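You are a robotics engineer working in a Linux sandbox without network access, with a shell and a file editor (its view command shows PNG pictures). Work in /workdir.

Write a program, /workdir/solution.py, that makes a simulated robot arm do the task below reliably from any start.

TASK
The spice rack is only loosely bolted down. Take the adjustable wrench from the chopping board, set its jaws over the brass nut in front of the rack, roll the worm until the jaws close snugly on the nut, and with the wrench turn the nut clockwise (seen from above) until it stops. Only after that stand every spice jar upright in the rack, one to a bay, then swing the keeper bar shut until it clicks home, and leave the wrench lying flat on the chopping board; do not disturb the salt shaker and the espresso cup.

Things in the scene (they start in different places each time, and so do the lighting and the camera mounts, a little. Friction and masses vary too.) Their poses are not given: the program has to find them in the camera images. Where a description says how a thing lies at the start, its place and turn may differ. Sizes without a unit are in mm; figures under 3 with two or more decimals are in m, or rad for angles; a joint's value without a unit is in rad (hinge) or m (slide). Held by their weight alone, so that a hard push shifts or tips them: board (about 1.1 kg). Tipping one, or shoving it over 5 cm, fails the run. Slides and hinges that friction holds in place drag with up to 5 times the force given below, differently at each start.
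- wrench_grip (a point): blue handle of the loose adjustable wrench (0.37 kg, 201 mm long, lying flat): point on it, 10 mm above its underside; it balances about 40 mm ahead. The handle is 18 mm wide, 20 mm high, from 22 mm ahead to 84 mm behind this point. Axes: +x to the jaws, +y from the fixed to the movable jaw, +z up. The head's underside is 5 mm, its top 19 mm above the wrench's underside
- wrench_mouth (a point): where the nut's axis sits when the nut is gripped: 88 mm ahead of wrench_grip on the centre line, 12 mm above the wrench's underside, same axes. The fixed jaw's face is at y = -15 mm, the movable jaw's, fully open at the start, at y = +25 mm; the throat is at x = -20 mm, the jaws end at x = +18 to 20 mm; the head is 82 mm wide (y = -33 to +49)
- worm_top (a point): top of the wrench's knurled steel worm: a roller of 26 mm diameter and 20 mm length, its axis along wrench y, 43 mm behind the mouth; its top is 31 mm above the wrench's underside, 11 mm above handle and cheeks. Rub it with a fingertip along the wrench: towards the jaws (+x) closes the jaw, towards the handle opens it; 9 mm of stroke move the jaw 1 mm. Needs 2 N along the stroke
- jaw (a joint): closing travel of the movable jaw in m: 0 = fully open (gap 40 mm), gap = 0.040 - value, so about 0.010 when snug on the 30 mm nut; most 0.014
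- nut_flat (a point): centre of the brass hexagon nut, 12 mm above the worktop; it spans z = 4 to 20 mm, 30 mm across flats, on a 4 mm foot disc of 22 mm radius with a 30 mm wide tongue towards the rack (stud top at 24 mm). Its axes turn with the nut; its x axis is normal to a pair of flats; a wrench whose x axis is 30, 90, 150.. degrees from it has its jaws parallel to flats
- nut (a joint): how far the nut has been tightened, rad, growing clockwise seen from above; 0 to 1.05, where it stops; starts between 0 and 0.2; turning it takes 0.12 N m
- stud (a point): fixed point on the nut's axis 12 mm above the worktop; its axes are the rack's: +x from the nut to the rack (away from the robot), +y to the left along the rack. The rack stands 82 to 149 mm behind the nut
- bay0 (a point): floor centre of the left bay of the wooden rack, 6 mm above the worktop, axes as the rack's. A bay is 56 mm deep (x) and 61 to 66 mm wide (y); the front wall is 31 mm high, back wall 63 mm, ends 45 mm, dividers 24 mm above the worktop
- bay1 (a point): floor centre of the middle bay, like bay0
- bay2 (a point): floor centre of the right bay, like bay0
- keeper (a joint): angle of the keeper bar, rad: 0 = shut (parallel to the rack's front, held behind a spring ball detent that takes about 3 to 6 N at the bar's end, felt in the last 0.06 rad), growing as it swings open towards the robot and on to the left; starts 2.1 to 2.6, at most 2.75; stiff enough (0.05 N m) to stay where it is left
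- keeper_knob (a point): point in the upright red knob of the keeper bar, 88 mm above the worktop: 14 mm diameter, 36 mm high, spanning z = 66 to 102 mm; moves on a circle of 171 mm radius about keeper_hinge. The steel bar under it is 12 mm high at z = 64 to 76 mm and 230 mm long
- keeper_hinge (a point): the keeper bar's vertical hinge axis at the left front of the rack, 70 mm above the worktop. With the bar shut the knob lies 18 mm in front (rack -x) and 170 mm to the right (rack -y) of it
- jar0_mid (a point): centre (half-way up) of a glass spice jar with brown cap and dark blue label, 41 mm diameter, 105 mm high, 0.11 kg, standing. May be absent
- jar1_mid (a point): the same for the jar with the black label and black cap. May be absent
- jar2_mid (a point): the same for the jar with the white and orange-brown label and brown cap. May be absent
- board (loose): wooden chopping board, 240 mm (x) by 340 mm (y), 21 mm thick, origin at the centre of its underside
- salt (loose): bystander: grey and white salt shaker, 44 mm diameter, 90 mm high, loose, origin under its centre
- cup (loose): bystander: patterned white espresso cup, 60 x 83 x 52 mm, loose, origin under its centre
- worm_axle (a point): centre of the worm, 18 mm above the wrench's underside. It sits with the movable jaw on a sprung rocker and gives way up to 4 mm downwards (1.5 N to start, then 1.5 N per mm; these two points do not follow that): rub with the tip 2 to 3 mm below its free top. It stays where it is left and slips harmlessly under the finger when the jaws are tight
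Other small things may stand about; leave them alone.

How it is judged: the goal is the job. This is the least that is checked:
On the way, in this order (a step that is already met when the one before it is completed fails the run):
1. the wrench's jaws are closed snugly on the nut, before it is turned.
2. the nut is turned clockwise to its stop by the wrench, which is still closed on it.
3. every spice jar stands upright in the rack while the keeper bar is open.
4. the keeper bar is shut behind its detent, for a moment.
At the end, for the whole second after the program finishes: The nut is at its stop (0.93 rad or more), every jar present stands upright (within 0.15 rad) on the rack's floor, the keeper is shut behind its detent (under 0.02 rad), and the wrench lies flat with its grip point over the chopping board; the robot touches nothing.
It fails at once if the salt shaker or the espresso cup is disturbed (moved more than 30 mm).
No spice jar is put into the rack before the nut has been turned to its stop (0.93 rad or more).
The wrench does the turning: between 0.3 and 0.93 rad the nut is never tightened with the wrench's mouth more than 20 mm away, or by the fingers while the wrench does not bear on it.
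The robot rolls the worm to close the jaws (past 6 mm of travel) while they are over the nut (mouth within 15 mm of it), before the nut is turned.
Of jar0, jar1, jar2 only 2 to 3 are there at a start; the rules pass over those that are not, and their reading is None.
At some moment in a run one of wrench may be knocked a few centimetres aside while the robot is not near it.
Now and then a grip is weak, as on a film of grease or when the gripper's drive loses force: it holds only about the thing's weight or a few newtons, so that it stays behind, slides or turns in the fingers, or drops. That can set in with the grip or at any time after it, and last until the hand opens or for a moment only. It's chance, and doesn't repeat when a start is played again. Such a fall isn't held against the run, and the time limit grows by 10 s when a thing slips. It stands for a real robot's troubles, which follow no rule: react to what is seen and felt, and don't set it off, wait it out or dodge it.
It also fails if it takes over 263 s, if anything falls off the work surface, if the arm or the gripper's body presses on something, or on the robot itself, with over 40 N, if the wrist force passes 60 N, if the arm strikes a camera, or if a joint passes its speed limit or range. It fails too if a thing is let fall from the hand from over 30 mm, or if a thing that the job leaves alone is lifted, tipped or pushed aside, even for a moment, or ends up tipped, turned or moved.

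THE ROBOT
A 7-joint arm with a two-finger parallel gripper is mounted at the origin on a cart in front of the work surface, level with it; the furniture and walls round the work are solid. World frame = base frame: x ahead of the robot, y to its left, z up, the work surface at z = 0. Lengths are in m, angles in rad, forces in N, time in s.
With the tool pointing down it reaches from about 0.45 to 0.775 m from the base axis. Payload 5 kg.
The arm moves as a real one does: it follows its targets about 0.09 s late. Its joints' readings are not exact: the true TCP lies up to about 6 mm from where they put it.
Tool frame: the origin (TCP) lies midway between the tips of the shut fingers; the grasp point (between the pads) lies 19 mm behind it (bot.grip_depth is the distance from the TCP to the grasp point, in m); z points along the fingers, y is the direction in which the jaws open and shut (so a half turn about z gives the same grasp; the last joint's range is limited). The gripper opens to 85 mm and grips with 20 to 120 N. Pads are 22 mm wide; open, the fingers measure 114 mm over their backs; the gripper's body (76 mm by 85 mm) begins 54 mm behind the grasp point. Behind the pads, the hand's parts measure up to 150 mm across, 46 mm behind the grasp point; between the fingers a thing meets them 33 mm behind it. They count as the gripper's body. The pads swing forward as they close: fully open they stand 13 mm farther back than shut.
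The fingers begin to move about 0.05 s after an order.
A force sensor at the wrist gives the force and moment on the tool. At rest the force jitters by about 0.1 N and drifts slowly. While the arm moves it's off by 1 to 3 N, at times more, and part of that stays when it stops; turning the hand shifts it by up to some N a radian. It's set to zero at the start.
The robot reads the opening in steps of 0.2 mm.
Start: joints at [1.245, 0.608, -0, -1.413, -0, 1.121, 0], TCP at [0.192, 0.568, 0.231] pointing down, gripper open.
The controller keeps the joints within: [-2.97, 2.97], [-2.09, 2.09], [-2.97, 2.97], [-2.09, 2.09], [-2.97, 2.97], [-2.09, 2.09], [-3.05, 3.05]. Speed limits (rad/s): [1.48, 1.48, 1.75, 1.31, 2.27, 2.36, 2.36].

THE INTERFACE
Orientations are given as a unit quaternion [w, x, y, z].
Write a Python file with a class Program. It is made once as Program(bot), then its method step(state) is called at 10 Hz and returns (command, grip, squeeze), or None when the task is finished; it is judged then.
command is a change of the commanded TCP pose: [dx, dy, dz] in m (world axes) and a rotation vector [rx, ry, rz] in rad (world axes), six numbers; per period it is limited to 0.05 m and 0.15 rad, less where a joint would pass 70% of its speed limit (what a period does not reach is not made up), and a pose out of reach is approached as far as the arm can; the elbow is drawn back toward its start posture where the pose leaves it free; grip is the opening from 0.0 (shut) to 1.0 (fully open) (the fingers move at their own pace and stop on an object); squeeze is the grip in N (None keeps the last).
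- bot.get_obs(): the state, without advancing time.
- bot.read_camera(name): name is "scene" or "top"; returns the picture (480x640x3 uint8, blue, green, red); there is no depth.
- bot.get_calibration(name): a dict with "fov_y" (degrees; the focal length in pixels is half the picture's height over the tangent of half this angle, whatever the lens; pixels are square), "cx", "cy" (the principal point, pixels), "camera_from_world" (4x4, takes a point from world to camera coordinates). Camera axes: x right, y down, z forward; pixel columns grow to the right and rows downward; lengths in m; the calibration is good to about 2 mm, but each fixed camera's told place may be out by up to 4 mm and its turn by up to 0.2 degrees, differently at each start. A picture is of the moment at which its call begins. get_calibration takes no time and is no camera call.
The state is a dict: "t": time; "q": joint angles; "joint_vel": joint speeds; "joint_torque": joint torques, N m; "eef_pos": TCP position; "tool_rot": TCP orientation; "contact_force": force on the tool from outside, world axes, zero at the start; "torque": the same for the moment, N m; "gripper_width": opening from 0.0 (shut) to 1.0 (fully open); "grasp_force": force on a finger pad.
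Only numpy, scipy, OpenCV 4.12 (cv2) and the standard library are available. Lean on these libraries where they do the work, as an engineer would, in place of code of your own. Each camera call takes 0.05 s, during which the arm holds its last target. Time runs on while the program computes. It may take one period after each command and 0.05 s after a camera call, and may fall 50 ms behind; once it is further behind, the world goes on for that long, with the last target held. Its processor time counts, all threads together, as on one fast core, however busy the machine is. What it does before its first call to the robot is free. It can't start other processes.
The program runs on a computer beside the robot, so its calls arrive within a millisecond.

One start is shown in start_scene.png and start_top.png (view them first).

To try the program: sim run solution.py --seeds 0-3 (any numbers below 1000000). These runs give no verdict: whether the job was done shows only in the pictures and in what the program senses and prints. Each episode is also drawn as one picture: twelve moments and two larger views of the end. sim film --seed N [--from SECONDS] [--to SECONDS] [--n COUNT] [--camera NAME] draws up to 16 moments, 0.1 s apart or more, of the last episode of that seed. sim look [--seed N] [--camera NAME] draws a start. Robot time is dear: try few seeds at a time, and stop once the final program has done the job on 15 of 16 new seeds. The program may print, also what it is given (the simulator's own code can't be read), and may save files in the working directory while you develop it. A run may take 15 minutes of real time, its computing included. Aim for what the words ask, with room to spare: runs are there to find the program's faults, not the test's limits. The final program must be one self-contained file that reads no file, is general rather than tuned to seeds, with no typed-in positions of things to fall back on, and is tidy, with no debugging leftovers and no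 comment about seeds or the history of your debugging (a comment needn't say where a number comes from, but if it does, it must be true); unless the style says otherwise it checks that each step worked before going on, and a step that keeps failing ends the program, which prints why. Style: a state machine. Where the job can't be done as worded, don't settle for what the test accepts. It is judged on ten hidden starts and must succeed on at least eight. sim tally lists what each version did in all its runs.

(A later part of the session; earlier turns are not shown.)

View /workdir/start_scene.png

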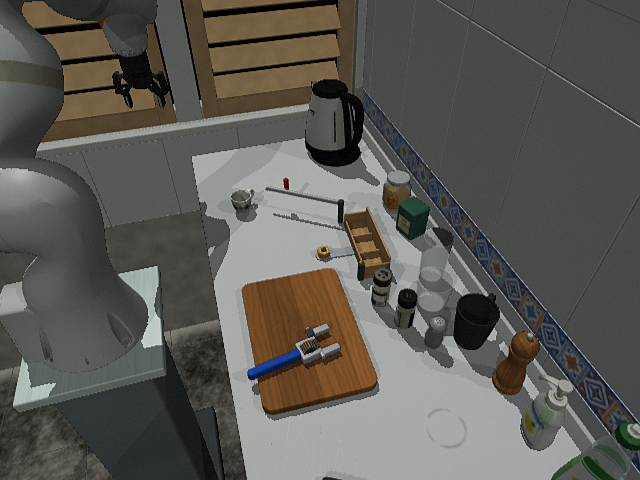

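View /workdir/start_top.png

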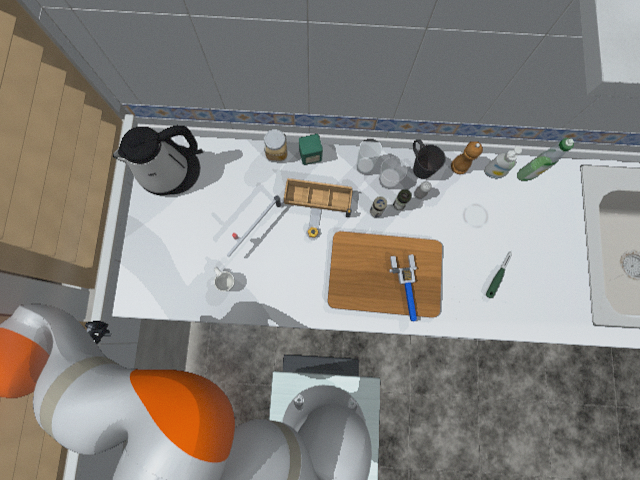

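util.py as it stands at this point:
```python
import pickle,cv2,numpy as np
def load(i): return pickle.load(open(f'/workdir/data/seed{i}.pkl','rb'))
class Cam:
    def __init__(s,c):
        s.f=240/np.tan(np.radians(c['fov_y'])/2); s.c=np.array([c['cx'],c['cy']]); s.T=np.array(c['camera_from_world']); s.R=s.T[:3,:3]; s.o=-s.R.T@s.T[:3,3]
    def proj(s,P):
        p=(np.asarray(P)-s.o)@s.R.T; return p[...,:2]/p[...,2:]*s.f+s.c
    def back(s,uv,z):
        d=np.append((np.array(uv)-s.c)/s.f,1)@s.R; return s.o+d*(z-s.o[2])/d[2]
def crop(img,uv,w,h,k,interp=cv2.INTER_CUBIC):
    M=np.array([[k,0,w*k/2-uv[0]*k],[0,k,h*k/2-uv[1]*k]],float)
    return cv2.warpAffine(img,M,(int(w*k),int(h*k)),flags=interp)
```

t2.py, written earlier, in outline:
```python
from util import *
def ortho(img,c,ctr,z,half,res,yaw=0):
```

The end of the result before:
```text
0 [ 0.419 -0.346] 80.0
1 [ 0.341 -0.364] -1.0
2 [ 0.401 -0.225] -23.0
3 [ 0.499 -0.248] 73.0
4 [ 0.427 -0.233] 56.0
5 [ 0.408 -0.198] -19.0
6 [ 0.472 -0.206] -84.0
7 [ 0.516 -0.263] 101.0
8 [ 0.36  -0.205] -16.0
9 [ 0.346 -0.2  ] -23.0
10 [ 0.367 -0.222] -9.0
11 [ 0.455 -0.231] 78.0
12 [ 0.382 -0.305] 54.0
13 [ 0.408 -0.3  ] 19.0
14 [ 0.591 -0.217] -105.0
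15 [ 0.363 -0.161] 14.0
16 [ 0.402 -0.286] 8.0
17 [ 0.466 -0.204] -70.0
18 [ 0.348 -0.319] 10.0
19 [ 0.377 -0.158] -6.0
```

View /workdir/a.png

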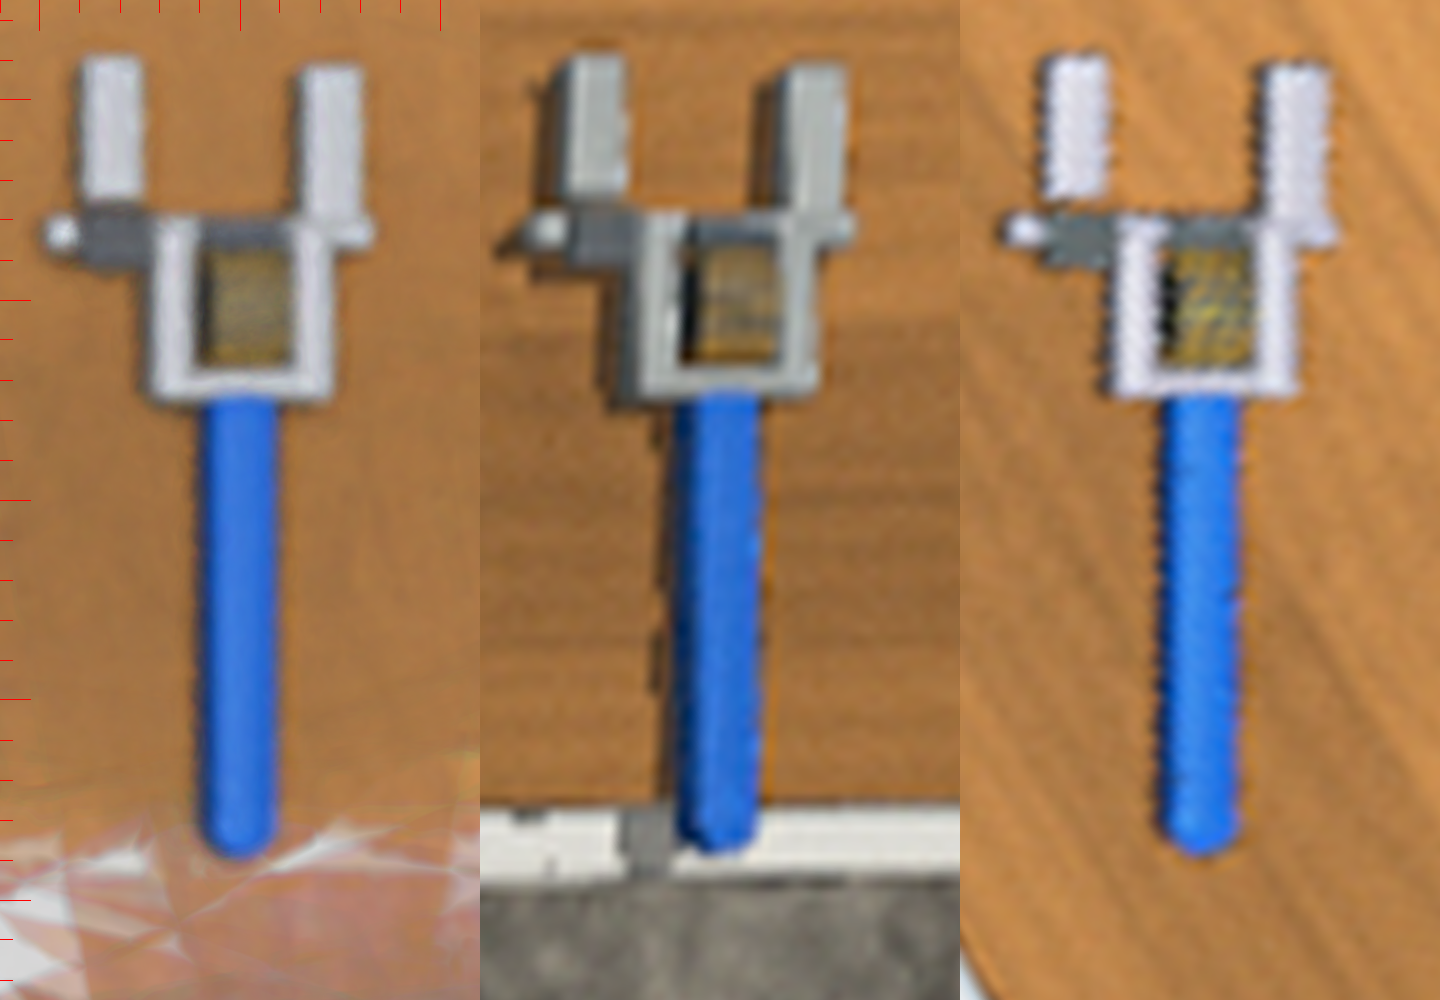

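```bash
cd /workdir; cat > exp1.py <<'E'
import numpy as np, cv2, pickle
from scipy.spatial.transform import Rotation as Rot
def down(y): return Rot.from_euler('z',y)*Rot.from_euler('x',np.pi)
class Program:
    def __init__(s,bot):
        s.bot=bot; s.g=s.run(); s.grip=1.; s.log=[]; s.pics=[]
    def step(s,st):
        s.st=st; s.log.append((st,getattr(s,'p',None)))
        try: return next(s.g)
        except StopIteration:
            pickle.dump((s.log,s.pics),open('/workdir/exp1.pkl','wb')); return None
    def go(s,p,R):
        c=np.r_[p-s.p,(R*s.R.inv()).as_rotvec()]; s.p=np.array(p); s.R=R; return (c,s.grip,40)
    def move(s,p,R,v=.25):
        p0,R0=s.p,s.R; rv=(R*R0.inv()).as_rotvec(); n=int(max(np.linalg.norm(p-p0)/v,np.linalg.norm(rv)/1.2)*15)+2
        for i in range(1,n+1):
            t=i/n; t=t*t*(3-2*t); yield s.go(p0+(p-p0)*t,Rot.from_rotvec(rv*t)*R0)
        for i in range(4): yield s.go(s.p,s.R)
        print('t %.1f'%s.st['t'],'err',((s.st['eef_pos']-s.p)*1e3).round(2),(Rot.from_quat(np.roll(s.st['tool_rot'],-1))*R.inv()).as_rotvec().round(4),s.st['q'].round(2),s.st['contact_force'].round(2),s.st['gripper_width'])
    def pic(s):
        s.pics.append(({n:(s.bot.read_camera(n),s.bot.get_calibration(n)) for n in('scene','top')},s.st))
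    def touch(s):
        f0=s.st['contact_force'].copy()
        for i in range(40):
            yield s.go(s.p-[0,0,.001],s.R)
            f=s.st['contact_force']-f0; print('  ',round(s.p[2]*1e3,1),(s.st['eef_pos']*1e3).round(2),f.round(2))
            if f[2]>4: break
        for i in range(3):
            yield s.go(s.p,s.R); print('  h',round(s.p[2]*1e3,1),(s.st['eef_pos']*1e3).round(2),(s.st['contact_force']-f0).round(2))
    def run(s):
        s.p=s.st['eef_pos'].copy(); s.R=Rot.from_quat(np.roll(s.st['tool_rot'],-1)); s.pic()
        s.grip=0
        yield from s.move(np.array([.46,.08,.2]),down(0))
        yield from s.move(np.array([.46,.08,.012]),down(0))
        yield from s.touch()
        z=s.st['eef_pos'][2]
        yield from s.move(np.array([.46,.08,z+.02]),down(0)); s.pic()
        yield from s.move(np.array([.46,.08,z+.02]),down(1.4)); s.pic()
        s.grip=1
        yield from s.move(np.array([.46,.08,z+.02]),down(1.4)); yield from s.move(s.p,s.R); s.pic()
        s.grip=.5
        yield from s.move(np.array([.40,.0,z+.04]),down(0)); s.pic()
E
sim run exp1.py --seeds 4; python3 -c "
from util import *
log,pics=pickle.load(open('exp1.pkl','rb'))
o=[]
for d,st in pics[1:]:
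  c=Cam(d['scene'][1]); uv=c.proj(st['eef_pos']); a=crop(d['scene'][0],uv+[0,-25],80,100,5); cv2.circle(a,(200,375),3,(0,0,255),-1)
  c=Cam(d['top'][1]); uv=c.proj(st['eef_pos']); b=crop(d['top'][0],uv,200,200,2); cv2.circle(b,(200,200),3,(0,0,255),-1)
  o.append(np.vstack([a,b]))
cv2.imwrite('a.png',np.hstack(o))
"; ls pics
```

View /workdir/a.png

```text
seed 4: ran (15.2 s)
  peaks (forces smoothed over 0.04 s; joint_speed as a share of its limit): {'wrist_N': 52.33, 'joint_speed': 0.34}
  printed:
    t 4.0 err [ 0.   -0.01  0.  ] [ 0.  0. -0.] [ 0.4   0.39 -0.28 -1.87  0.14  0.9   0.06] [ 0.41  0.96 -0.17] 0.0
    t 5.7 err [-0.  0. -0.] [-0.  0.  0.] [ 0.27  0.75 -0.12 -1.92  0.18  0.48  0.02] [0.36 0.89 0.2 ] 0.0
       11.0 [460.02  80.    11.68] [ 0.01 -0.15 -0.01]
       10.0 [460.01  80.    10.77] [-0.09 -0.32  0.17]
       9.0 [460.    80.     9.77] [ 0.02 -0.27 -0.35]
       8.0 [460.    79.99   8.77] [-0.01  0.11 -0.44]
       7.0 [460.    80.     7.77] [ 0.28 -0.03 -0.06]
       6.0 [460.    80.     6.77] [-0.12 -0.42  0.19]
       5.0 [460.    80.     5.77] [ 0.02 -0.86  0.29]
       4.0 [460.01  79.99   4.77] [-0.09 -0.16 -0.21]
       3.0 [460.    79.99   3.77] [ 0.01 -0.08  0.19]
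       2.0 [460.01  80.01   2.82] [-4.64 -1.4  26.88]
      h 2.0 [460.07  80.02   2.7 ] [-10.28  -2.36  51.6 ]
      h 2.0 [460.07  80.02   2.7 ] [-10.29  -2.51  51.17]
      h 2.0 [460.07  80.02   2.7 ] [-10.6   -2.81  50.94]
    t 7.7 err [ 0.01 -0.    0.  ] [-0. -0. -0.] [ 0.24  0.73 -0.08 -1.93  0.12  0.49  0.07] [ 0.26  0.73 -0.39] 0.0
    t 10.1 err [-0. -0. -0.] [-0.  0. -0.] [ 0.01  0.73  0.2  -1.93 -0.28  0.51 -1.  ] [ 0.68  0.09 -0.23] 0.0
    t 10.8 err [-0.   -0.01 -0.  ] [ 0.  0. -0.] [ 0.03  0.73  0.18 -1.93 -0.25  0.5  -1.01] [ 0.47 -0.15 -0.08] 0.9241803278688524
    t 11.4 err [-0.    0.01 -0.  ] [-0.  0. -0.] [ 0.04  0.73  0.17 -1.93 -0.23  0.5  -1.03] [ 0.39  0.19 -0.21] 1.0009953161592504
    t 13.8 err [ 8.34  0.1  -0.4 ] [ 0.0005  0.0066 -0.    ] [ 0.13  0.62 -0.16 -2.09  0.21  0.45 -0.19] [ 0.36  0.96 -0.01] 0.49929742388758774
seed 4 drawn, picture: /workdir/pics/film_21_4.png
1 run
film_21_4.png
```

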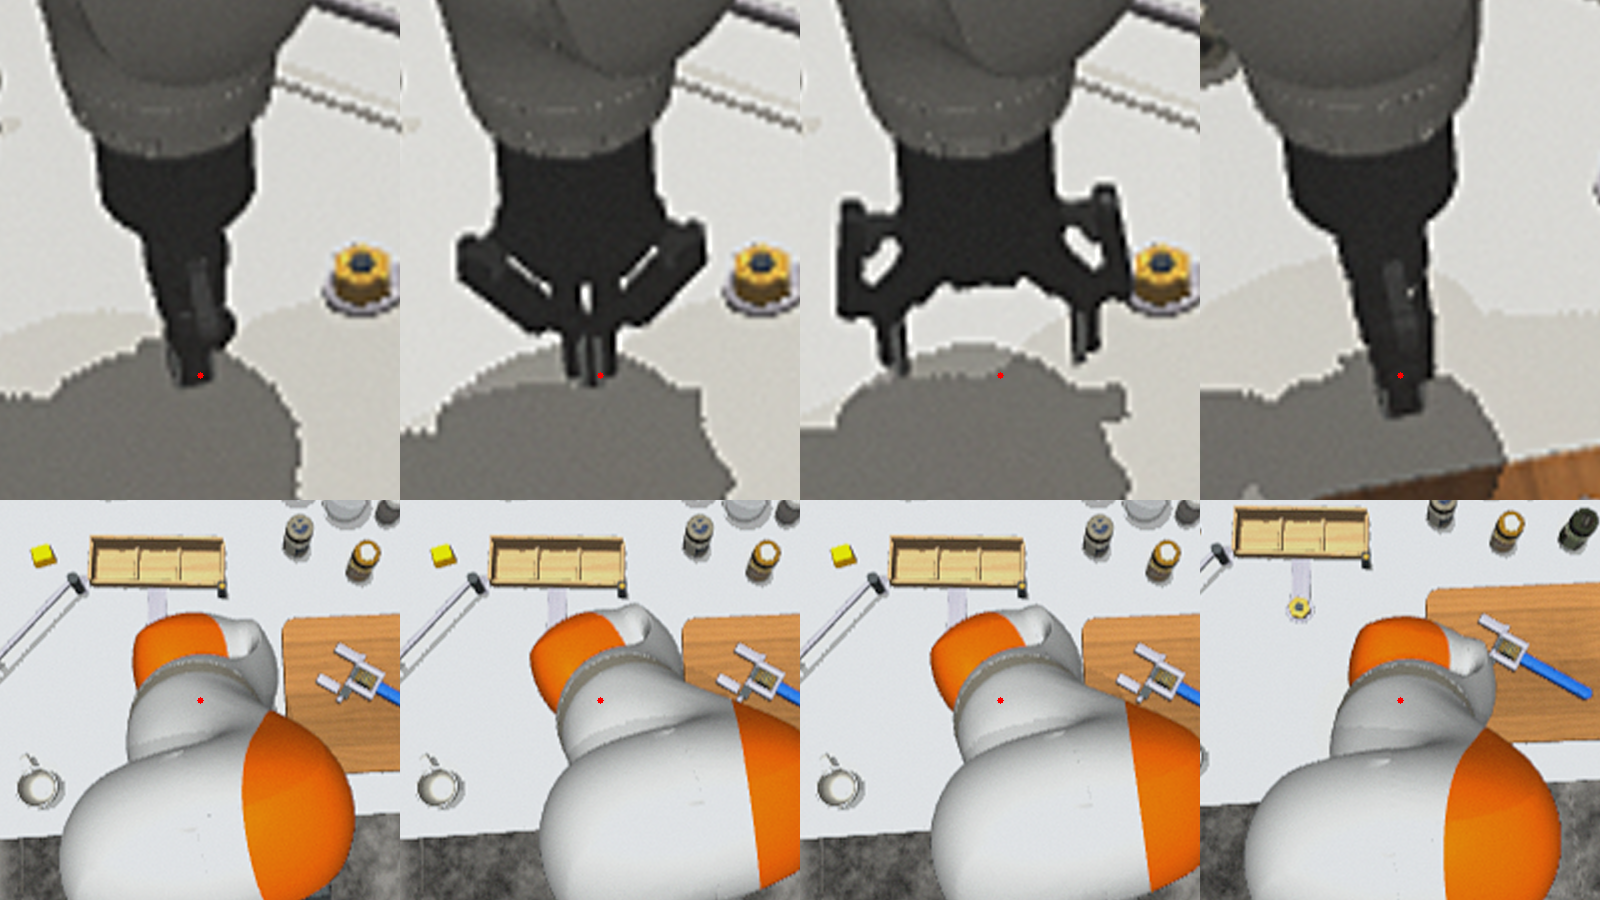

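```bash
cd /workdir; cat > vis.py <<'E'
import cv2
import numpy as np
from scipy import ndimage
from scipy.optimize import least_squares
from scipy.special import expit

def unit(a): return np.array([np.cos(a), np.sin(a)])
def wrap(a, period=2*np.pi): return (a + period/2) % period - period/2
def place(points, pose):
    x, y, yaw = pose[:3]
    out = np.array(points, float)
    out[..., :2] = out[..., :2] @ np.array([unit(yaw), unit(yaw + np.pi/2)]) + (x, y)
    return out
def prism(outline, z0, z1):
    outline = np.asarray(outline, float)
    return np.vstack([np.c_[outline, np.full(len(outline), z)] for z in (z0, z1)])
def box(x0, x1, y0, y1, z0, z1): return prism([(x0, y0), (x1, y0), (x1, y1), (x0, y1)], z0, z1)
def ring(r, n=16, phase=0.): return r*unit(phase + np.arange(n)*2*np.pi/n).T

class View:
    def __init__(self, image, calib, shift=(0,0)):
        self.image = image
        self.f = image.shape[0]/2/np.tan(np.radians(calib['fov_y'])/2)
        self.centre = np.array([calib['cx'], calib['cy']])
        T = np.asarray(calib['camera_from_world'])
        self.R = T[:3, :3]
        self.origin = -self.R.T @ T[:3, 3] + np.append(shift, 0)
        grid = np.stack(np.meshgrid(np.arange(.35,.75,.01), np.arange(-.5,.5,.01), [0.]), -1).reshape(-1,3)
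        s = self.sample(image, grid).astype(float)
        s = s[np.ptp(s,axis=1) < .2*s.max(1)]
        lum = s.sum(1)
        self.white = np.median(s[lum >= np.percentile(lum, 60)], axis=0)
        self.rgb = (image/self.white).astype(np.float32)
    def project(self, P):
        p = (np.asarray(P) - self.origin) @ self.R.T
        return p[..., :2]/p[..., 2:]*self.f + self.centre
    def on_plane(self, uv, z):
        uv = (np.asarray(uv, float) - self.centre)/self.f
        d = np.concatenate([uv, np.ones_like(uv[..., :1])], -1) @ self.R
        return (self.origin + d*(z - self.origin[2])/d[..., 2:])[..., :2]
    def sample(self, picture, P):
        uv = self.project(P).astype(np.float32)
        m = uv.reshape(uv.shape[0], -1, 2)
        out = cv2.remap(picture, m, None, cv2.INTER_LINEAR, borderMode=cv2.BORDER_REPLICATE)
        return out.reshape(uv.shape[:-1] + picture.shape[2:])
    def around(self, P, margin):
        uv = self.project(P).reshape(-1,2)
        m = np.zeros(self.image.shape[:2], np.uint8)
        hull = cv2.convexHull(np.round(uv).astype(np.int32))
        cv2.fillConvexPoly(m, hull, 1); cv2.polylines(m, [hull], True, 1, 2*margin)
        return cv2.findNonZero(m)[:, 0]
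    def depth_inside(self, P, px):
        uv = self.project(P)
        poly = uv[cv2.convexHull(uv.astype(np.float32), returnPoints=False)[:, 0]]
        e = np.roll(poly, -1, 0) - poly
        n = np.c_[-e[:, 1], e[:, 0]]/(np.hypot(*e.T)[:, None] + 1e-9)
        return (px @ n.T - (poly*n).sum(1)).min(1)
def soft(d): return expit(d/.33)
def at(picture, px): return picture[px[:, 1], px[:, 0]]
def warmth(v):
    b, g, r = cv2.split(v.rgb); return (r - b)/(r + b + .1)
def blobs(mask, least):
    n, lab, st, _ = cv2.connectedComponentsWithStats(mask.astype(np.uint8))
    return [np.argwhere(lab == i)[:, ::-1] for i in range(1, n) if st[i, 4] >= least]

NUT_R = .015/np.cos(np.pi/6)
def nut_residual(view, px, xy, phase):
    body = place(prism(ring(NUT_R, 6, np.pi/6), .004, .020), (*xy, phase))
    stud = soft(view.depth_inside(place(prism(ring(.0065), .020, .024), (*xy, 0)), px))
    whole = soft(view.depth_inside(body, px))
    top = soft(view.depth_inside(body[6:], px))
    side = np.clip(whole-top,0,1)
    rel=(px-px.mean(0))/6
    A = np.c_[1 - whole, top*(1 - stud), side, side*rel[:,0], stud]
    c = at(view.rgb, px)
    Y = np.c_[(c[:, 1] + c[:, 2])/2 - c[:, 0], .15*c.mean(1)]
    return (Y - A @ np.linalg.lstsq(A, Y, rcond=None)[0]).ravel()
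def fit_nut(view, xy):
    for margin in (4,3):
        px = view.around(place(prism(ring(NUT_R), .004, .024), (*xy, 0)), margin)
        fits = [least_squares(lambda p: nut_residual(view, px, p[:2], p[2]), [*xy, a], x_scale=[1e-3, 1e-3, .1], diff_step=None, max_nfev=15) for a in (-.3,.05,.4)]
        f=min(fits, key=lambda f: f.cost); xy=f.x[:2]
    return f
E
cat > t3.py <<'E'
from util import load,crop
from vis import *
import time
RACK=lambda d: [box(d[0],d[1],-d[2],d[2],0,.031),box(d[1]-.006,d[1],-d[2],d[2],0,.063),box(d[0],d[1],-d[2],-d[2]+.006,0,.045),box(d[0],d[1],d[2]-.006,d[2],0,.045)]
out=[];res={}
for s in range(20):
    d=load(s); T=View(*d['top']); S=View(*d['scene'])
    w=warmth(T); 
    for px in blobs(w>.2,30):
        P=T.on_plane(px,.03); (cx,cy),(a,b),ang=cv2.minAreaRect(P.astype(np.float32)*1000)
        if a>b: a,b,ang=b,a,ang+90
        if 60<a<110 and 180<b<240: rack=np.array([cx/1e3,cy/1e3,wrap(np.radians(ang),np.pi)])
    xy=rack[:2]-.12*unit(rack[2])
    c=[T.on_plane(px,.016).mean(0) for px in blobs(w>.2,25)]; xy=min(c,key=lambda q:np.linalg.norm(q-xy))
    t=time.time(); ft=fit_nut(T,xy); fs=fit_nut(S,ft.x[:2]); t=time.time()-t
    r=[]
    for V,f in((T,ft),(S,fs)):
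        m=np.clip((warmth(V)-.05)/.2,0,1); d0=[.082,.149,.103]
        px=V.around(place(np.vstack(RACK(d0)),(*f.x[:2],rack[2])),5); y=at(m,px)
        g=least_squares(lambda p: soft(np.max([V.depth_inside(place(b,(*(f.x[:2]+p[4]*unit(p[0]+np.pi/2)),p[0])),px) for b in RACK(p[1:4])],0))-y,[rack[2],*d0,0],x_scale=[.01,.001,.001,.001,.001],loss='soft_l1',f_scale=.3)
        r.append(g.x)
    print(s,ft.x[:2].round(3),((fs.x-ft.x)[:2]*1e3).round(1),'phase-rack',np.degrees(wrap(np.array([ft.x[2],fs.x[2]])-r[0][0],np.pi/3)).round(1),'yaw',np.degrees([r[0][0],r[1][0]]).round(1),(r[0][1:]*1e3).round(1),(r[1][1:]*1e3).round(1),round(t,2))
    res[s]=(ft.x,fs.x,r)
import pickle; pickle.dump(res,open('nuts.pkl','wb'))
E
OMP_NUM_THREADS=1 python3 t3.py
```

```text
0 [0.572 0.14 ] [-2.1  5.3] phase-rack [-11.8 -11.6] yaw [-5.7 -5.6] [ 8.460e+01  1.479e+02  1.043e+02 -1.000e-01] [ 84.3 148.7 103.7   0.4] 0.35
1 [0.566 0.065] [ 5.4 -4.6] phase-rack [-2. -3.] yaw [5.1 5.2] [ 84.8 148.3 104.2  -0.2] [ 83.6 147.9 103.2   1. ] 0.29
2 [0.559 0.127] [-5.2  3.3] phase-rack [-6.3 -7.5] yaw [-4.8 -4.5] [ 84.9 148.1 104.3   0. ] [ 83.8 148.1 103.7   0.7] 0.25
3 [0.529 0.115] [-0.   0.3] phase-rack [ -9.8 -10.8] yaw [1.1 1.2] [ 84.9 147.9 104.    0. ] [8.350e+01 1.475e+02 1.030e+02 1.000e-01] 0.23
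4 [0.563 0.143] [0.9 0.6] phase-rack [-12.2 -10.3] yaw [-5.2 -4.5] [8.440e+01 1.472e+02 1.037e+02 1.000e-01] [ 84.7 148.  103.    0.3] 0.27
5 [0.56  0.111] [ 1.8 -0.5] phase-rack [-10.8 -10.7] yaw [-2.6 -1.9] [ 84.3 146.9 103.8   0.3] [ 83.6 147.7 102.7  -0.2] 0.29
6 [0.513 0.181] [0.8 3.7] phase-rack [-10.4 -10.3] yaw [-1.3 -1.1] [ 87.3 146.8 103.    0.5] [8.460e+01 1.482e+02 1.029e+02 1.000e-01] 0.26
7 [0.558 0.082] [-2.6 -1.3] phase-rack [-11.8 -11.2] yaw [-3.1 -3. ] [ 8.460e+01  1.480e+02  1.043e+02 -1.000e-01] [ 83.6 148.   79.7  23.5] 0.32
8 [0.546 0.084] [5.1 0.4] phase-rack [-4.1 -7.7] yaw [3.3 3.6] [ 8.460e+01  1.477e+02  1.043e+02 -1.000e-01] [ 83.8 148.1 102.3   0.7] 0.3
9 [0.524 0.156] [-6.   5.4] phase-rack [ -5.4 -10. ] yaw [3.  3.3] [8.500e+01 1.481e+02 1.040e+02 1.000e-01] [ 84.1 148.7 103.8   0.7] 0.27
10 [0.56  0.158] [3.2 5.1] phase-rack [-6.8 -9.3] yaw [-4.2 -3.8] [ 85.8 148.  104.1   0.3] [ 85.9 148.2 111.6   8.2] 0.3
11 [0.503 0.158] [ 1.3 -0.6] phase-rack [-8.9 -7.4] yaw [-5.4 -5.5] [ 84.4 147.9 103.6   0.3] [ 82.6 148.1 103.5   1. ] 0.26
12 [0.514 0.246] [ 0.8 -5.9] phase-rack [-7.2 -8.8] yaw [-4.  -3.8] [ 84.9 147.8 102.6   1.5] [ 83.8 147.6  79.5  23. ] 0.27
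13 [0.582 0.085] [-2.2  1.5] phase-rack [-8.3 -7. ] yaw [-2.8 -2.6] [ 86.  148.  104.2  -0.2] [ 83.3 148.  103.    0.7] 0.28
14 [0.598 0.034] [ 1.7 -0.5] phase-rack [ -9.5 -10.6] yaw [4.3 4.3] [ 84.8 147.8 104.2   0. ] [ 83.9 148.6  86.3  17.4] 0.26
15 [0.643 0.128] [2.4 6.6] phase-rack [  4.6 -11.4] yaw [-1.7 -0.8] [106.1 108.    2.5  17.3] [197.9 178.6  30.6  80. ] 0.29
16 [0.554 0.159] [5.5 5.8] phase-rack [-5.5 -5.7] yaw [-1.7 -1.6] [ 84.6 147.5 103.8  -0.2] [ 83.4 147.7 103.1   0.4] 0.29
17 [0.557 0.106] [3.6 0.7] phase-rack [-3.8 -2.5] yaw [-1.7 -1.1] [ 8.780e+01  1.476e+02  1.037e+02 -1.000e-01] [ 83.4 147.8 102.7   0.2] 0.29
18 [0.5   0.227] [ 2.8 -5.5] phase-rack [-7.5 -5.1] yaw [-4.9 -4.7] [ 84.3 147.3 102.8   1.1] [ 83.5 147.6 102.1   0.4] 0.29
19 [0.567 0.043] [-3.5  4.4] phase-rack [-9.6 -5. ] yaw [-5.2 -4.6] [ 86.  147.3 103.9   0.2] [ 80.9 145.3 102.3 -12.1] 0.29
```

```bash
cd /workdir; cat > t4.py <<'E'
from util import *
from t2 import ortho,grid
import vis
from vis import View,blobs,place,unit
res=pickle.load(open('nuts.pkl','rb'))
A=[];B=[];K=[]
for s in range(20):
    if s==15: continue
    d=load(s); ft,fs,r=res[s]; yaw=r[0][0]
    A.append(ortho(d['top'][0],Cam(d['top'][1]),ft[:2]+.08*unit(yaw),.076,(.1,.18),.00025,yaw))
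    T=View(*d['top']); b,g,rr=cv2.split(T.rgb); m=(rr>2.2*np.maximum(b,g))&(rr>.2)
    for px in blobs(m,5):
        if len(px)<80:
            p=T.on_plane(px,.09).mean(0)-ft[:2]; q=np.array([p@unit(yaw),p@unit(yaw+np.pi/2)])
            if q[1]>.1 and q[1]<.4 and abs(q[0])<.12: K.append(q); print(s,q.round(3),len(px))
cv2.imwrite('a.png',grid(np.median(A,0).astype(np.uint8),(.1,.18),.00025))
rows=[]
for s in (0,1,6,9,10,11,13,17,19,14):
    d=load(s); rows.append(np.vstack([crop(d[k][0],Cam(d[k][1]).proj([.7,-.19,.07]),130,n,2.5) for k,n in(('top',80),('scene',150))]))
cv2.imwrite('b.png',np.vstack([np.hstack(rows[:5]),np.hstack(rows[5:])]))
E
python3 t4.py
```

View /workdir/a.png

View /workdir/b.png

```text
0 [-0.02   0.263] 23
1 [-0.053  0.233] 19
2 [-0.056  0.231] 18
3 [-0.059  0.226] 21
4 [-0.042  0.245] 22
5 [-0.005  0.272] 19
6 [-0.053  0.236] 12
7 [-0.024  0.261] 21
8 [-0.024  0.261] 19
9 [-0.002  0.275] 20
10 [-0.041  0.247] 10
11 [-0.006  0.271] 21
12 [-0.038  0.249] 21
13 [0.004 0.278] 13
14 [-0.052  0.234] 22
16 [-0.02   0.264] 20
17 [-0.039  0.248] 11
18 [-0.025  0.26 ] 22
19 [-0.039  0.249] 9
```

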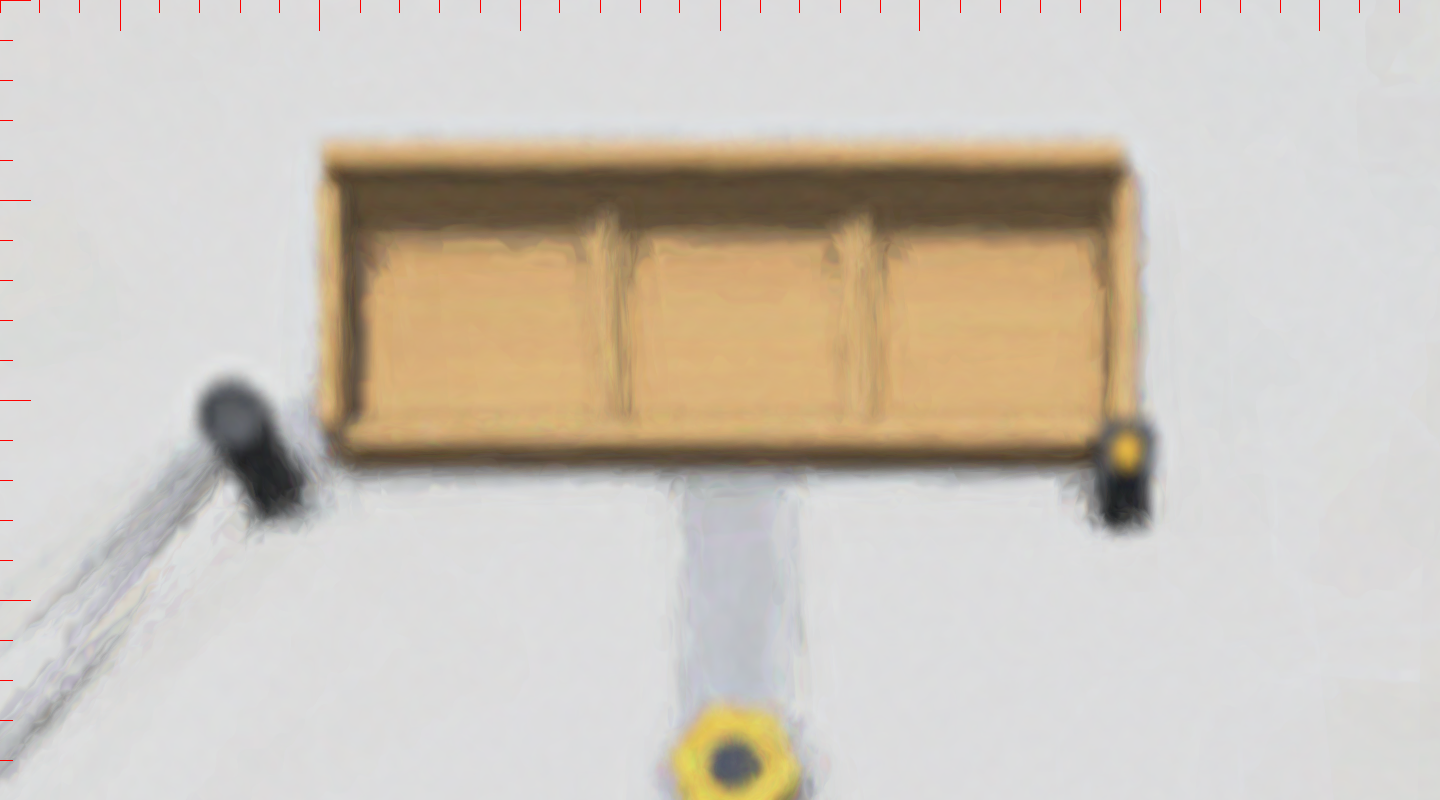

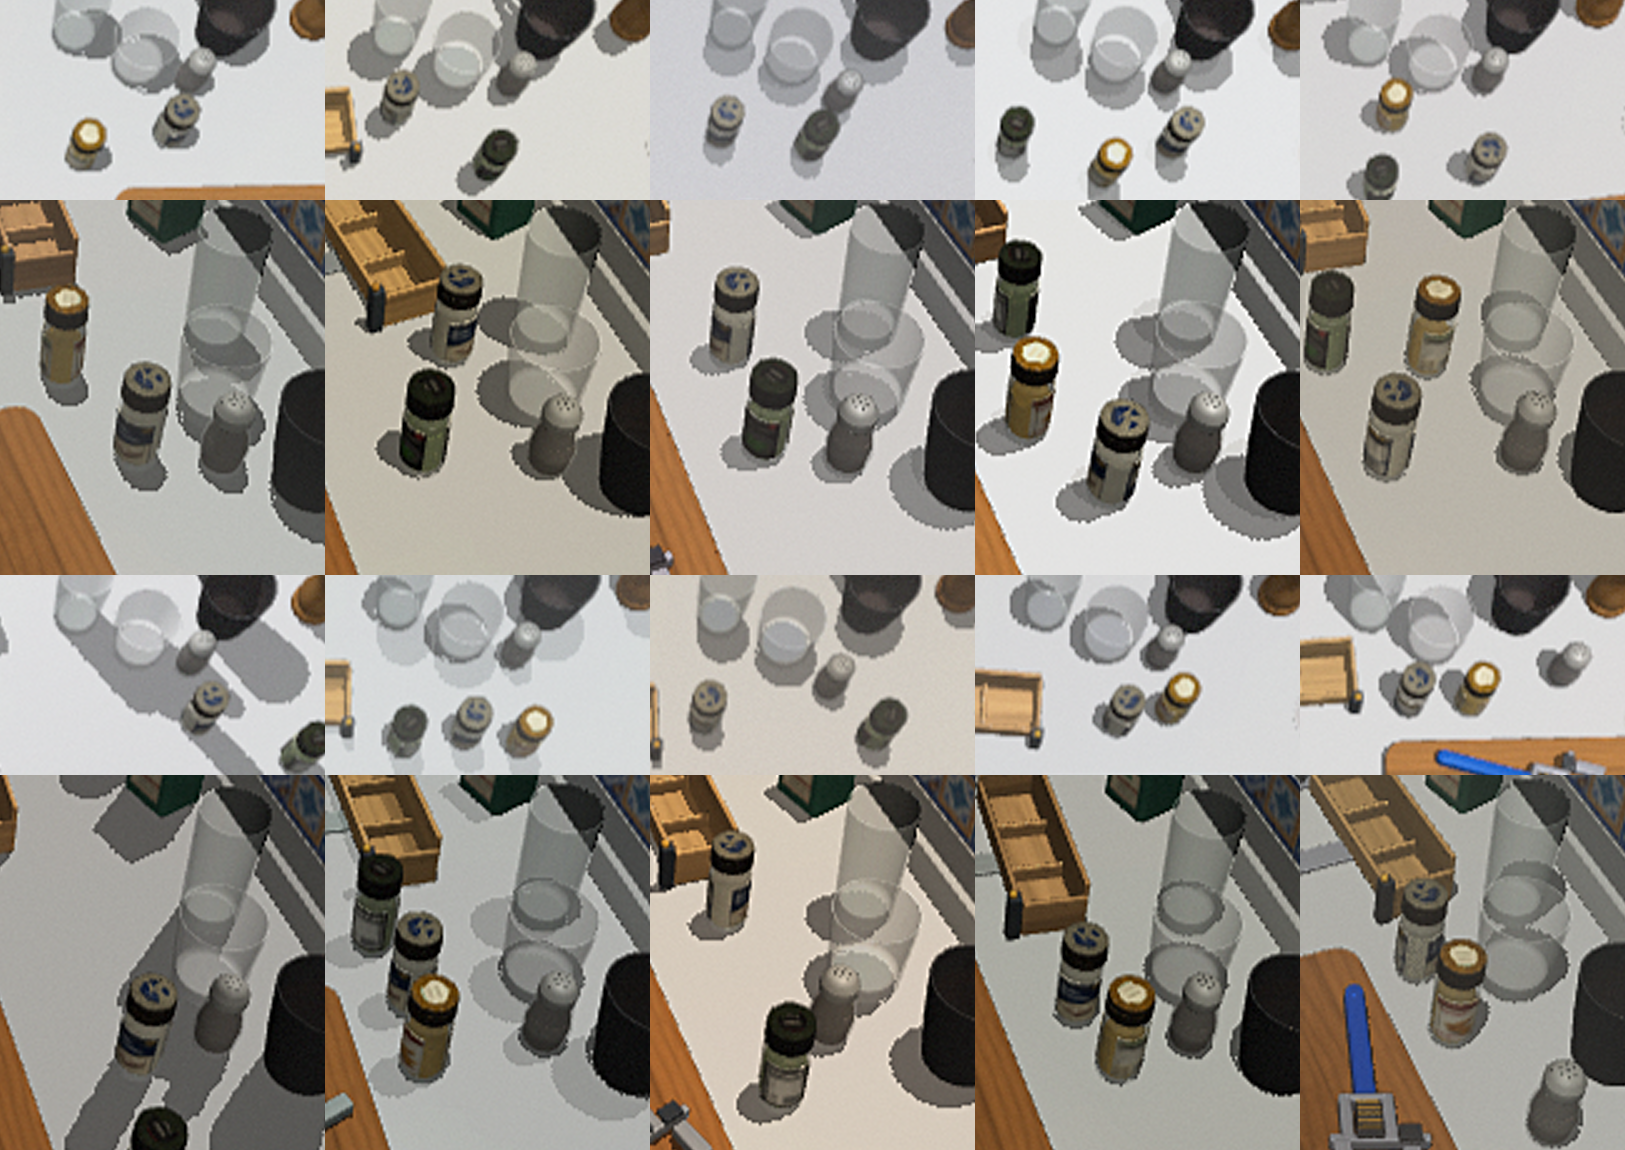

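```bash
cd /workdir; cat > t5.py <<'E'
from util import load,crop
from vis import *
import pickle,time
res=pickle.load(open('nuts.pkl','rb'))
def zones(view,xy,top):
    """mean colours of cap centre, cap rim, cap side for candidates xy"""
    face=np.arctan2(view.origin[1]-xy[:,1],view.origin[0]-xy[:,0])
    out=[]
    for r,z,ang in ((.005,0,np.arange(4)*np.pi/2),(.016,0,np.arange(8)*np.pi/4),(.02,-.009,np.linspace(-1,1,5)),(.02,-.03,np.linspace(-1,1,5))):
        a=face[:,None]+ang
        P=np.stack([xy[:,:1]+r*np.cos(a),xy[:,1:]+r*np.sin(a),np.full(a.shape,top+z)],-1)
        out.append(view.sample(view.lev,P))
    return out
REF={0:[(.4,.35,.3),(.45,.5,.52),(.1,.1,.1)],1:[(.15,.17,.15),(.12,.17,.14),(.08,.08,.08)],2:[(.85,.95,.95),(.2,.5,.7),(.1,.1,.1)]}
REF={k:[np.array(v),np.array(v)] for k,v in REF.items()}
Vs=[]
for s in range(20):
    d=load(s); S=View(*d['scene']); T=View(*d['top'],shift=(res[s][1]-res[s][0])[:2] if s!=15 else (2e-3,6e-3))
    for V in (T,S):
        k=np.percentile(V.rgb[::2,::2].mean(2),.5); V.k=k; V.lev=cv2.GaussianBlur((V.rgb-k)/(1-k),(0,0),.6).astype(np.float32)
    Vs.append((T,S))
g=np.stack(np.meshgrid(np.arange(.4,.8,.003),np.arange(-.5,.5,.003)),-1).reshape(-1,2); g=g[np.hypot(*g.T)<.8]
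g=g[:32000] if 0 else g
for it in range(2):
  acc={k:[] for k in REF}; rows=[]
  for s,(T,S) in enumerate(Vs):
    t=time.time()
    Z=[[np.concatenate(x) for x in zip(*[zones(V,gg,.105) for gg in np.array_split(g,3)])] for V in (T,S)]
    line=f'{s} k {T.k:.2f} {S.k:.2f} '
    im=[V.image.copy() for V in(T,S)]
    for k in REF:
        cost=sum(((Z[v][z]-REF[k][v][z])**2).sum(2).mean(1)*(.3 if (v,z)==(0,2) else 1) for v in(0,1) for z in range(3))
        i=np.argmin(cost); far=np.hypot(*(g-g[i]).T)>.035
        line+=f'| {g[i].round(3)} {cost[i]:.3f} {cost[far].min():.3f}'
        if cost[i]<[.35,.12,.6][k]: acc[k].append([[Z[v][z][i].mean(0) for z in range(4)] for v in(0,1)])
    print(line,round(time.time()-t,2))
  for k in REF: REF[k]=np.median(acc[k],0); print(k,len(acc[k]),REF[k].round(2).tolist(), np.std(acc[k],0).mean(2).round(2).tolist())
E
OMP_NUM_THREADS=1 python3 t5.py
```

```text
0 k 0.15 0.06 | [ 0.676 -0.203] 0.075 0.659| [0.796 0.076] 0.306 0.999| [ 0.646 -0.092] 0.109 0.845 0.28
1 k 0.14 0.00 | [ 0.715 -0.089] 0.099 0.710| [ 0.64 -0.2 ] 0.075 0.417| [ 0.463 -0.374] 1.098 1.403 0.27
2 k 0.13 0.00 | [0.685 0.412] 0.360 0.421| [ 0.676 -0.209] 0.028 0.269| [ 0.706 -0.065] 0.127 0.994 0.25
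3 k 0.15 0.00 | [ 0.703 -0.098] 0.098 0.711| [0.793 0.091] 0.279 0.873| [ 0.667 -0.173] 0.146 0.988 0.25
4 k 0.14 0.03 | [ 0.697 -0.083] 0.160 0.605| [ 0.646 -0.29 ] 0.180 0.362| [ 0.652 -0.179] 0.113 0.842 0.26
5 k 0.14 0.00 | [0.793 0.088] 0.764 0.846| [ 0.685 -0.206] 0.068 0.297| [ 0.682 -0.119] 0.080 1.171 0.25
6 k 0.20 0.00 | [ 0.667 -0.08 ] 0.235 0.484| [ 0.658 -0.194] 0.179 0.509| [ 0.454 -0.359] 1.252 1.278 0.27
7 k 0.12 0.04 | [0.796 0.079] 0.714 0.728| [ 0.652 -0.086] 0.045 0.255| [ 0.664 -0.218] 0.089 1.150 0.26
8 k 0.14 0.07 | [ 0.64  -0.107] 0.137 0.789| [ 0.667 -0.203] 0.051 0.397| [ 0.478 -0.248] 1.105 1.345 0.26
9 k 0.14 0.00 | [ 0.658 -0.239] 0.158 0.785| [ 0.643 -0.035] 0.123 0.225| [ 0.616 -0.155] 0.097 1.109 0.26
10 k 0.22 0.01 | [ 0.628 -0.203] 0.124 0.595| [ 0.616 -0.071] 0.225 0.830| [ 0.712 -0.101] 0.146 1.195 0.26
11 k 0.14 0.00 | [ 0.664 -0.239] 0.097 0.654| [ 0.616 -0.365] 0.051 0.223| [0.58  0.184] 0.988 1.073 0.27
12 k 0.14 0.01 | [ 0.604 -0.029] 0.142 0.764| [ 0.616 -0.197] 0.056 0.219| [ 0.664 -0.251] 0.144 1.010 0.28
13 k 0.24 0.00 | [ 0.643 -0.167] 0.102 0.682| [ 0.631 -0.089] 0.037 0.259| [ 0.628 -0.233] 0.150 0.865 0.27
14 k 0.15 0.03 | [ 0.688 -0.131] 0.147 0.557| [0.796 0.079] 0.649 1.049| [ 0.688 -0.209] 0.116 1.100 0.29
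15 k 0.25 0.00 | [0.793 0.094] 0.714 0.856| [0.79  0.103] 0.306 0.779| [ 0.631 -0.269] 0.601 1.161 0.26
16 k 0.13 0.00 | [ 0.466 -0.317] 0.752 0.753| [ 0.673 -0.137] 0.080 0.242| [ 0.685 -0.224] 0.085 1.016 0.27
17 k 0.23 0.00 | [ 0.67  -0.059] 0.104 0.764| [ 0.64  -0.269] 0.034 0.274| [0.631 0.061] 0.950 1.248 0.27
18 k 0.15 0.00 | [ 0.598 -0.308] 0.192 0.675| [ 0.628 -0.059] 0.175 0.471| [ 0.457 -0.311] 1.028 1.075 0.27
19 k 0.22 0.00 | [ 0.652 -0.173] 0.330 0.735| [0.796 0.079] 0.373 0.625| [ 0.667 -0.242] 0.842 1.128 0.27
0 15 [[[0.38999998569488525, 0.4000000059604645, 0.38999998569488525], [0.4300000071525574, 0.5199999809265137, 0.5600000023841858], [0.17000000178813934, 0.20000000298023224, 0.23000000417232513], [0.33000001311302185, 0.3799999952316284, 0.4000000059604645]], [[0.3799999952316284, 0.4000000059604645, 0.4099999964237213], [0.4300000071525574, 0.5099999904632568, 0.550000011920929], [0.10999999940395355, 0.14000000059604645, 0.15000000596046448], [0.46000000834465027, 0.5, 0.5400000214576721]]] [[0.05000000074505806, 0.03999999910593033, 0.05999999865889549, 0.03999999910593033], [0.03999999910593033, 0.03999999910593033, 0.05000000074505806, 0.05000000074505806]]
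1 10 [[[0.12999999523162842, 0.17000000178813934, 0.18000000715255737], [0.10999999940395355, 0.17000000178813934, 0.1599999964237213], [0.09000000357627869, 0.11999999731779099, 0.11999999731779099], [0.25999999046325684, 0.3400000035762787, 0.33000001311302185]], [[0.15000000596046448, 0.18000000715255737, 0.1899999976158142], [0.10999999940395355, 0.1599999964237213, 0.15000000596046448], [0.05999999865889549, 0.05999999865889549, 0.05999999865889549], [0.3199999928474426, 0.4000000059604645, 0.38999998569488525]]] [[0.019999999552965164, 0.019999999552965164, 0.03999999910593033, 0.03999999910593033], [0.019999999552965164, 0.029999999329447746, 0.029999999329447746, 0.03999999910593033]]
2 12 [[[0.8799999952316284, 1.0, 1.0], [0.17000000178813934, 0.46000000834465027, 0.6299999952316284], [0.09000000357627869, 0.18000000715255737, 0.23999999463558197], [0.20999999344348907, 0.33000001311302185, 0.38999998569488525]], [[0.8500000238418579, 0.9900000095367432, 1.0299999713897705], [0.18000000715255737, 0.4300000071525574, 0.6000000238418579], [0.05999999865889549, 0.07000000029802322, 0.09000000357627869], [0.3199999928474426, 0.4300000071525574, 0.49000000953674316]]] [[0.029999999329447746, 0.05000000074505806, 0.029999999329447746, 0.029999999329447746], [0.019999999552965164, 0.029999999329447746, 0.05999999865889549, 0.07000000029802322]]
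0 k 0.15 0.06 | [ 0.676 -0.203] 0.053 0.567| [0.793 0.094] 0.321 0.925| [ 0.646 -0.092] 0.058 0.928 0.25
1 k 0.14 0.00 | [ 0.715 -0.089] 0.089 0.536| [ 0.64 -0.2 ] 0.073 0.423| [ 0.463 -0.374] 1.202 1.581 0.25
2 k 0.13 0.00 | [0.685 0.412] 0.300 0.312| [ 0.676 -0.209] 0.023 0.290| [ 0.706 -0.068] 0.068 1.064 0.25
3 k 0.15 0.00 | [ 0.703 -0.098] 0.101 0.531| [0.793 0.091] 0.283 0.836| [ 0.667 -0.173] 0.064 1.134 0.26
4 k 0.14 0.03 | [ 0.697 -0.083] 0.087 0.700| [ 0.646 -0.29 ] 0.179 0.379| [ 0.652 -0.179] 0.106 0.910 0.26
5 k 0.14 0.00 | [ 0.436 -0.248] 0.832 0.855| [ 0.685 -0.206] 0.060 0.292| [ 0.682 -0.119] 0.058 1.304 0.26
6 k 0.20 0.00 | [ 0.667 -0.08 ] 0.134 0.541| [ 0.658 -0.194] 0.171 0.510| [ 0.454 -0.359] 1.401 1.418 0.25
7 k 0.12 0.04 | [ 0.436 -0.212] 0.548 0.611| [ 0.652 -0.086] 0.048 0.262| [ 0.664 -0.218] 0.065 1.319 0.26
8 k 0.14 0.07 | [ 0.64  -0.107] 0.074 0.801| [ 0.667 -0.203] 0.048 0.392| [ 0.478 -0.248] 1.187 1.488 0.24
9 k 0.14 0.00 | [ 0.661 -0.239] 0.125 0.655| [ 0.643 -0.035] 0.120 0.223| [ 0.613 -0.155] 0.060 1.244 0.25
10 k 0.22 0.01 | [ 0.628 -0.203] 0.080 0.654| [ 0.616 -0.071] 0.227 0.821| [ 0.712 -0.101] 0.103 1.337 0.25
11 k 0.14 0.00 | [ 0.667 -0.239] 0.083 0.490| [ 0.616 -0.365] 0.048 0.240| [0.58  0.184] 1.019 1.172 0.25
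12 k 0.14 0.01 | [ 0.604 -0.032] 0.087 0.562| [ 0.616 -0.197] 0.050 0.220| [ 0.661 -0.251] 0.064 1.189 0.24
13 k 0.24 0.00 | [ 0.643 -0.167] 0.065 0.660| [ 0.631 -0.089] 0.027 0.263| [ 0.628 -0.236] 0.058 0.952 0.25
14 k 0.15 0.03 | [ 0.685 -0.131] 0.073 0.564| [0.796 0.079] 0.663 1.022| [ 0.688 -0.209] 0.086 1.292 0.25
15 k 0.25 0.00 | [ 0.439 -0.176] 0.767 0.768| [0.79  0.103] 0.297 0.765| [ 0.631 -0.269] 0.688 1.338 0.25
16 k 0.13 0.00 | [ 0.484 -0.245] 0.553 0.607| [ 0.673 -0.137] 0.068 0.242| [ 0.682 -0.224] 0.054 1.120 0.24
17 k 0.23 0.00 | [ 0.67  -0.059] 0.078 0.644| [ 0.64  -0.269] 0.027 0.295| [0.631 0.061] 1.128 1.417 0.25
18 k 0.15 0.00 | [ 0.598 -0.308] 0.113 0.528| [ 0.628 -0.059] 0.183 0.482| [ 0.457 -0.311] 1.154 1.199 0.26
19 k 0.22 0.00 | [ 0.652 -0.173] 0.305 0.614| [0.796 0.079] 0.383 0.604| [ 0.667 -0.242] 0.901 1.350 0.26
0 16 [[[0.38999998569488525, 0.4099999964237213, 0.41999998688697815], [0.4300000071525574, 0.5199999809265137, 0.550000011920929], [0.18000000715255737, 0.20999999344348907, 0.23000000417232513], [0.33000001311302185, 0.3799999952316284, 0.4000000059604645]], [[0.38999998569488525, 0.4099999964237213, 0.4099999964237213], [0.41999998688697815, 0.5099999904632568, 0.5400000214576721], [0.10000000149011612, 0.11999999731779099, 0.12999999523162842], [0.4399999976158142, 0.5, 0.5099999904632568]]] [[0.05000000074505806, 0.05000000074505806, 0.07999999821186066, 0.03999999910593033], [0.029999999329447746, 0.05999999865889549, 0.05999999865889549, 0.11999999731779099]]
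1 10 [[[0.12999999523162842, 0.17000000178813934, 0.18000000715255737], [0.10999999940395355, 0.17000000178813934, 0.1599999964237213], [0.09000000357627869, 0.11999999731779099, 0.11999999731779099], [0.25999999046325684, 0.3400000035762787, 0.33000001311302185]], [[0.15000000596046448, 0.18000000715255737, 0.1899999976158142], [0.10999999940395355, 0.1599999964237213, 0.15000000596046448], [0.05999999865889549, 0.05999999865889549, 0.05999999865889549], [0.3199999928474426, 0.4000000059604645, 0.38999998569488525]]] [[0.019999999552965164, 0.019999999552965164, 0.03999999910593033, 0.03999999910593033], [0.019999999552965164, 0.029999999329447746, 0.029999999329447746, 0.03999999910593033]]
2 12 [[[0.8799999952316284, 1.0, 1.0099999904632568], [0.14000000059604645, 0.44999998807907104, 0.6200000047683716], [0.09000000357627869, 0.17000000178813934, 0.2199999988079071], [0.2199999988079071, 0.3400000035762787, 0.38999998569488525]], [[0.8600000143051147, 0.9900000095367432, 1.0299999713897705], [0.15000000596046448, 0.4099999964237213, 0.5899999737739563], [0.05999999865889549, 0.07000000029802322, 0.07999999821186066], [0.30000001192092896, 0.4099999964237213, 0.47999998927116394]]] [[0.03999999910593033, 0.05000000074505806, 0.029999999329447746, 0.029999999329447746], [0.019999999552965164, 0.03999999910593033, 0.05999999865889549, 0.07999999821186066]]
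```

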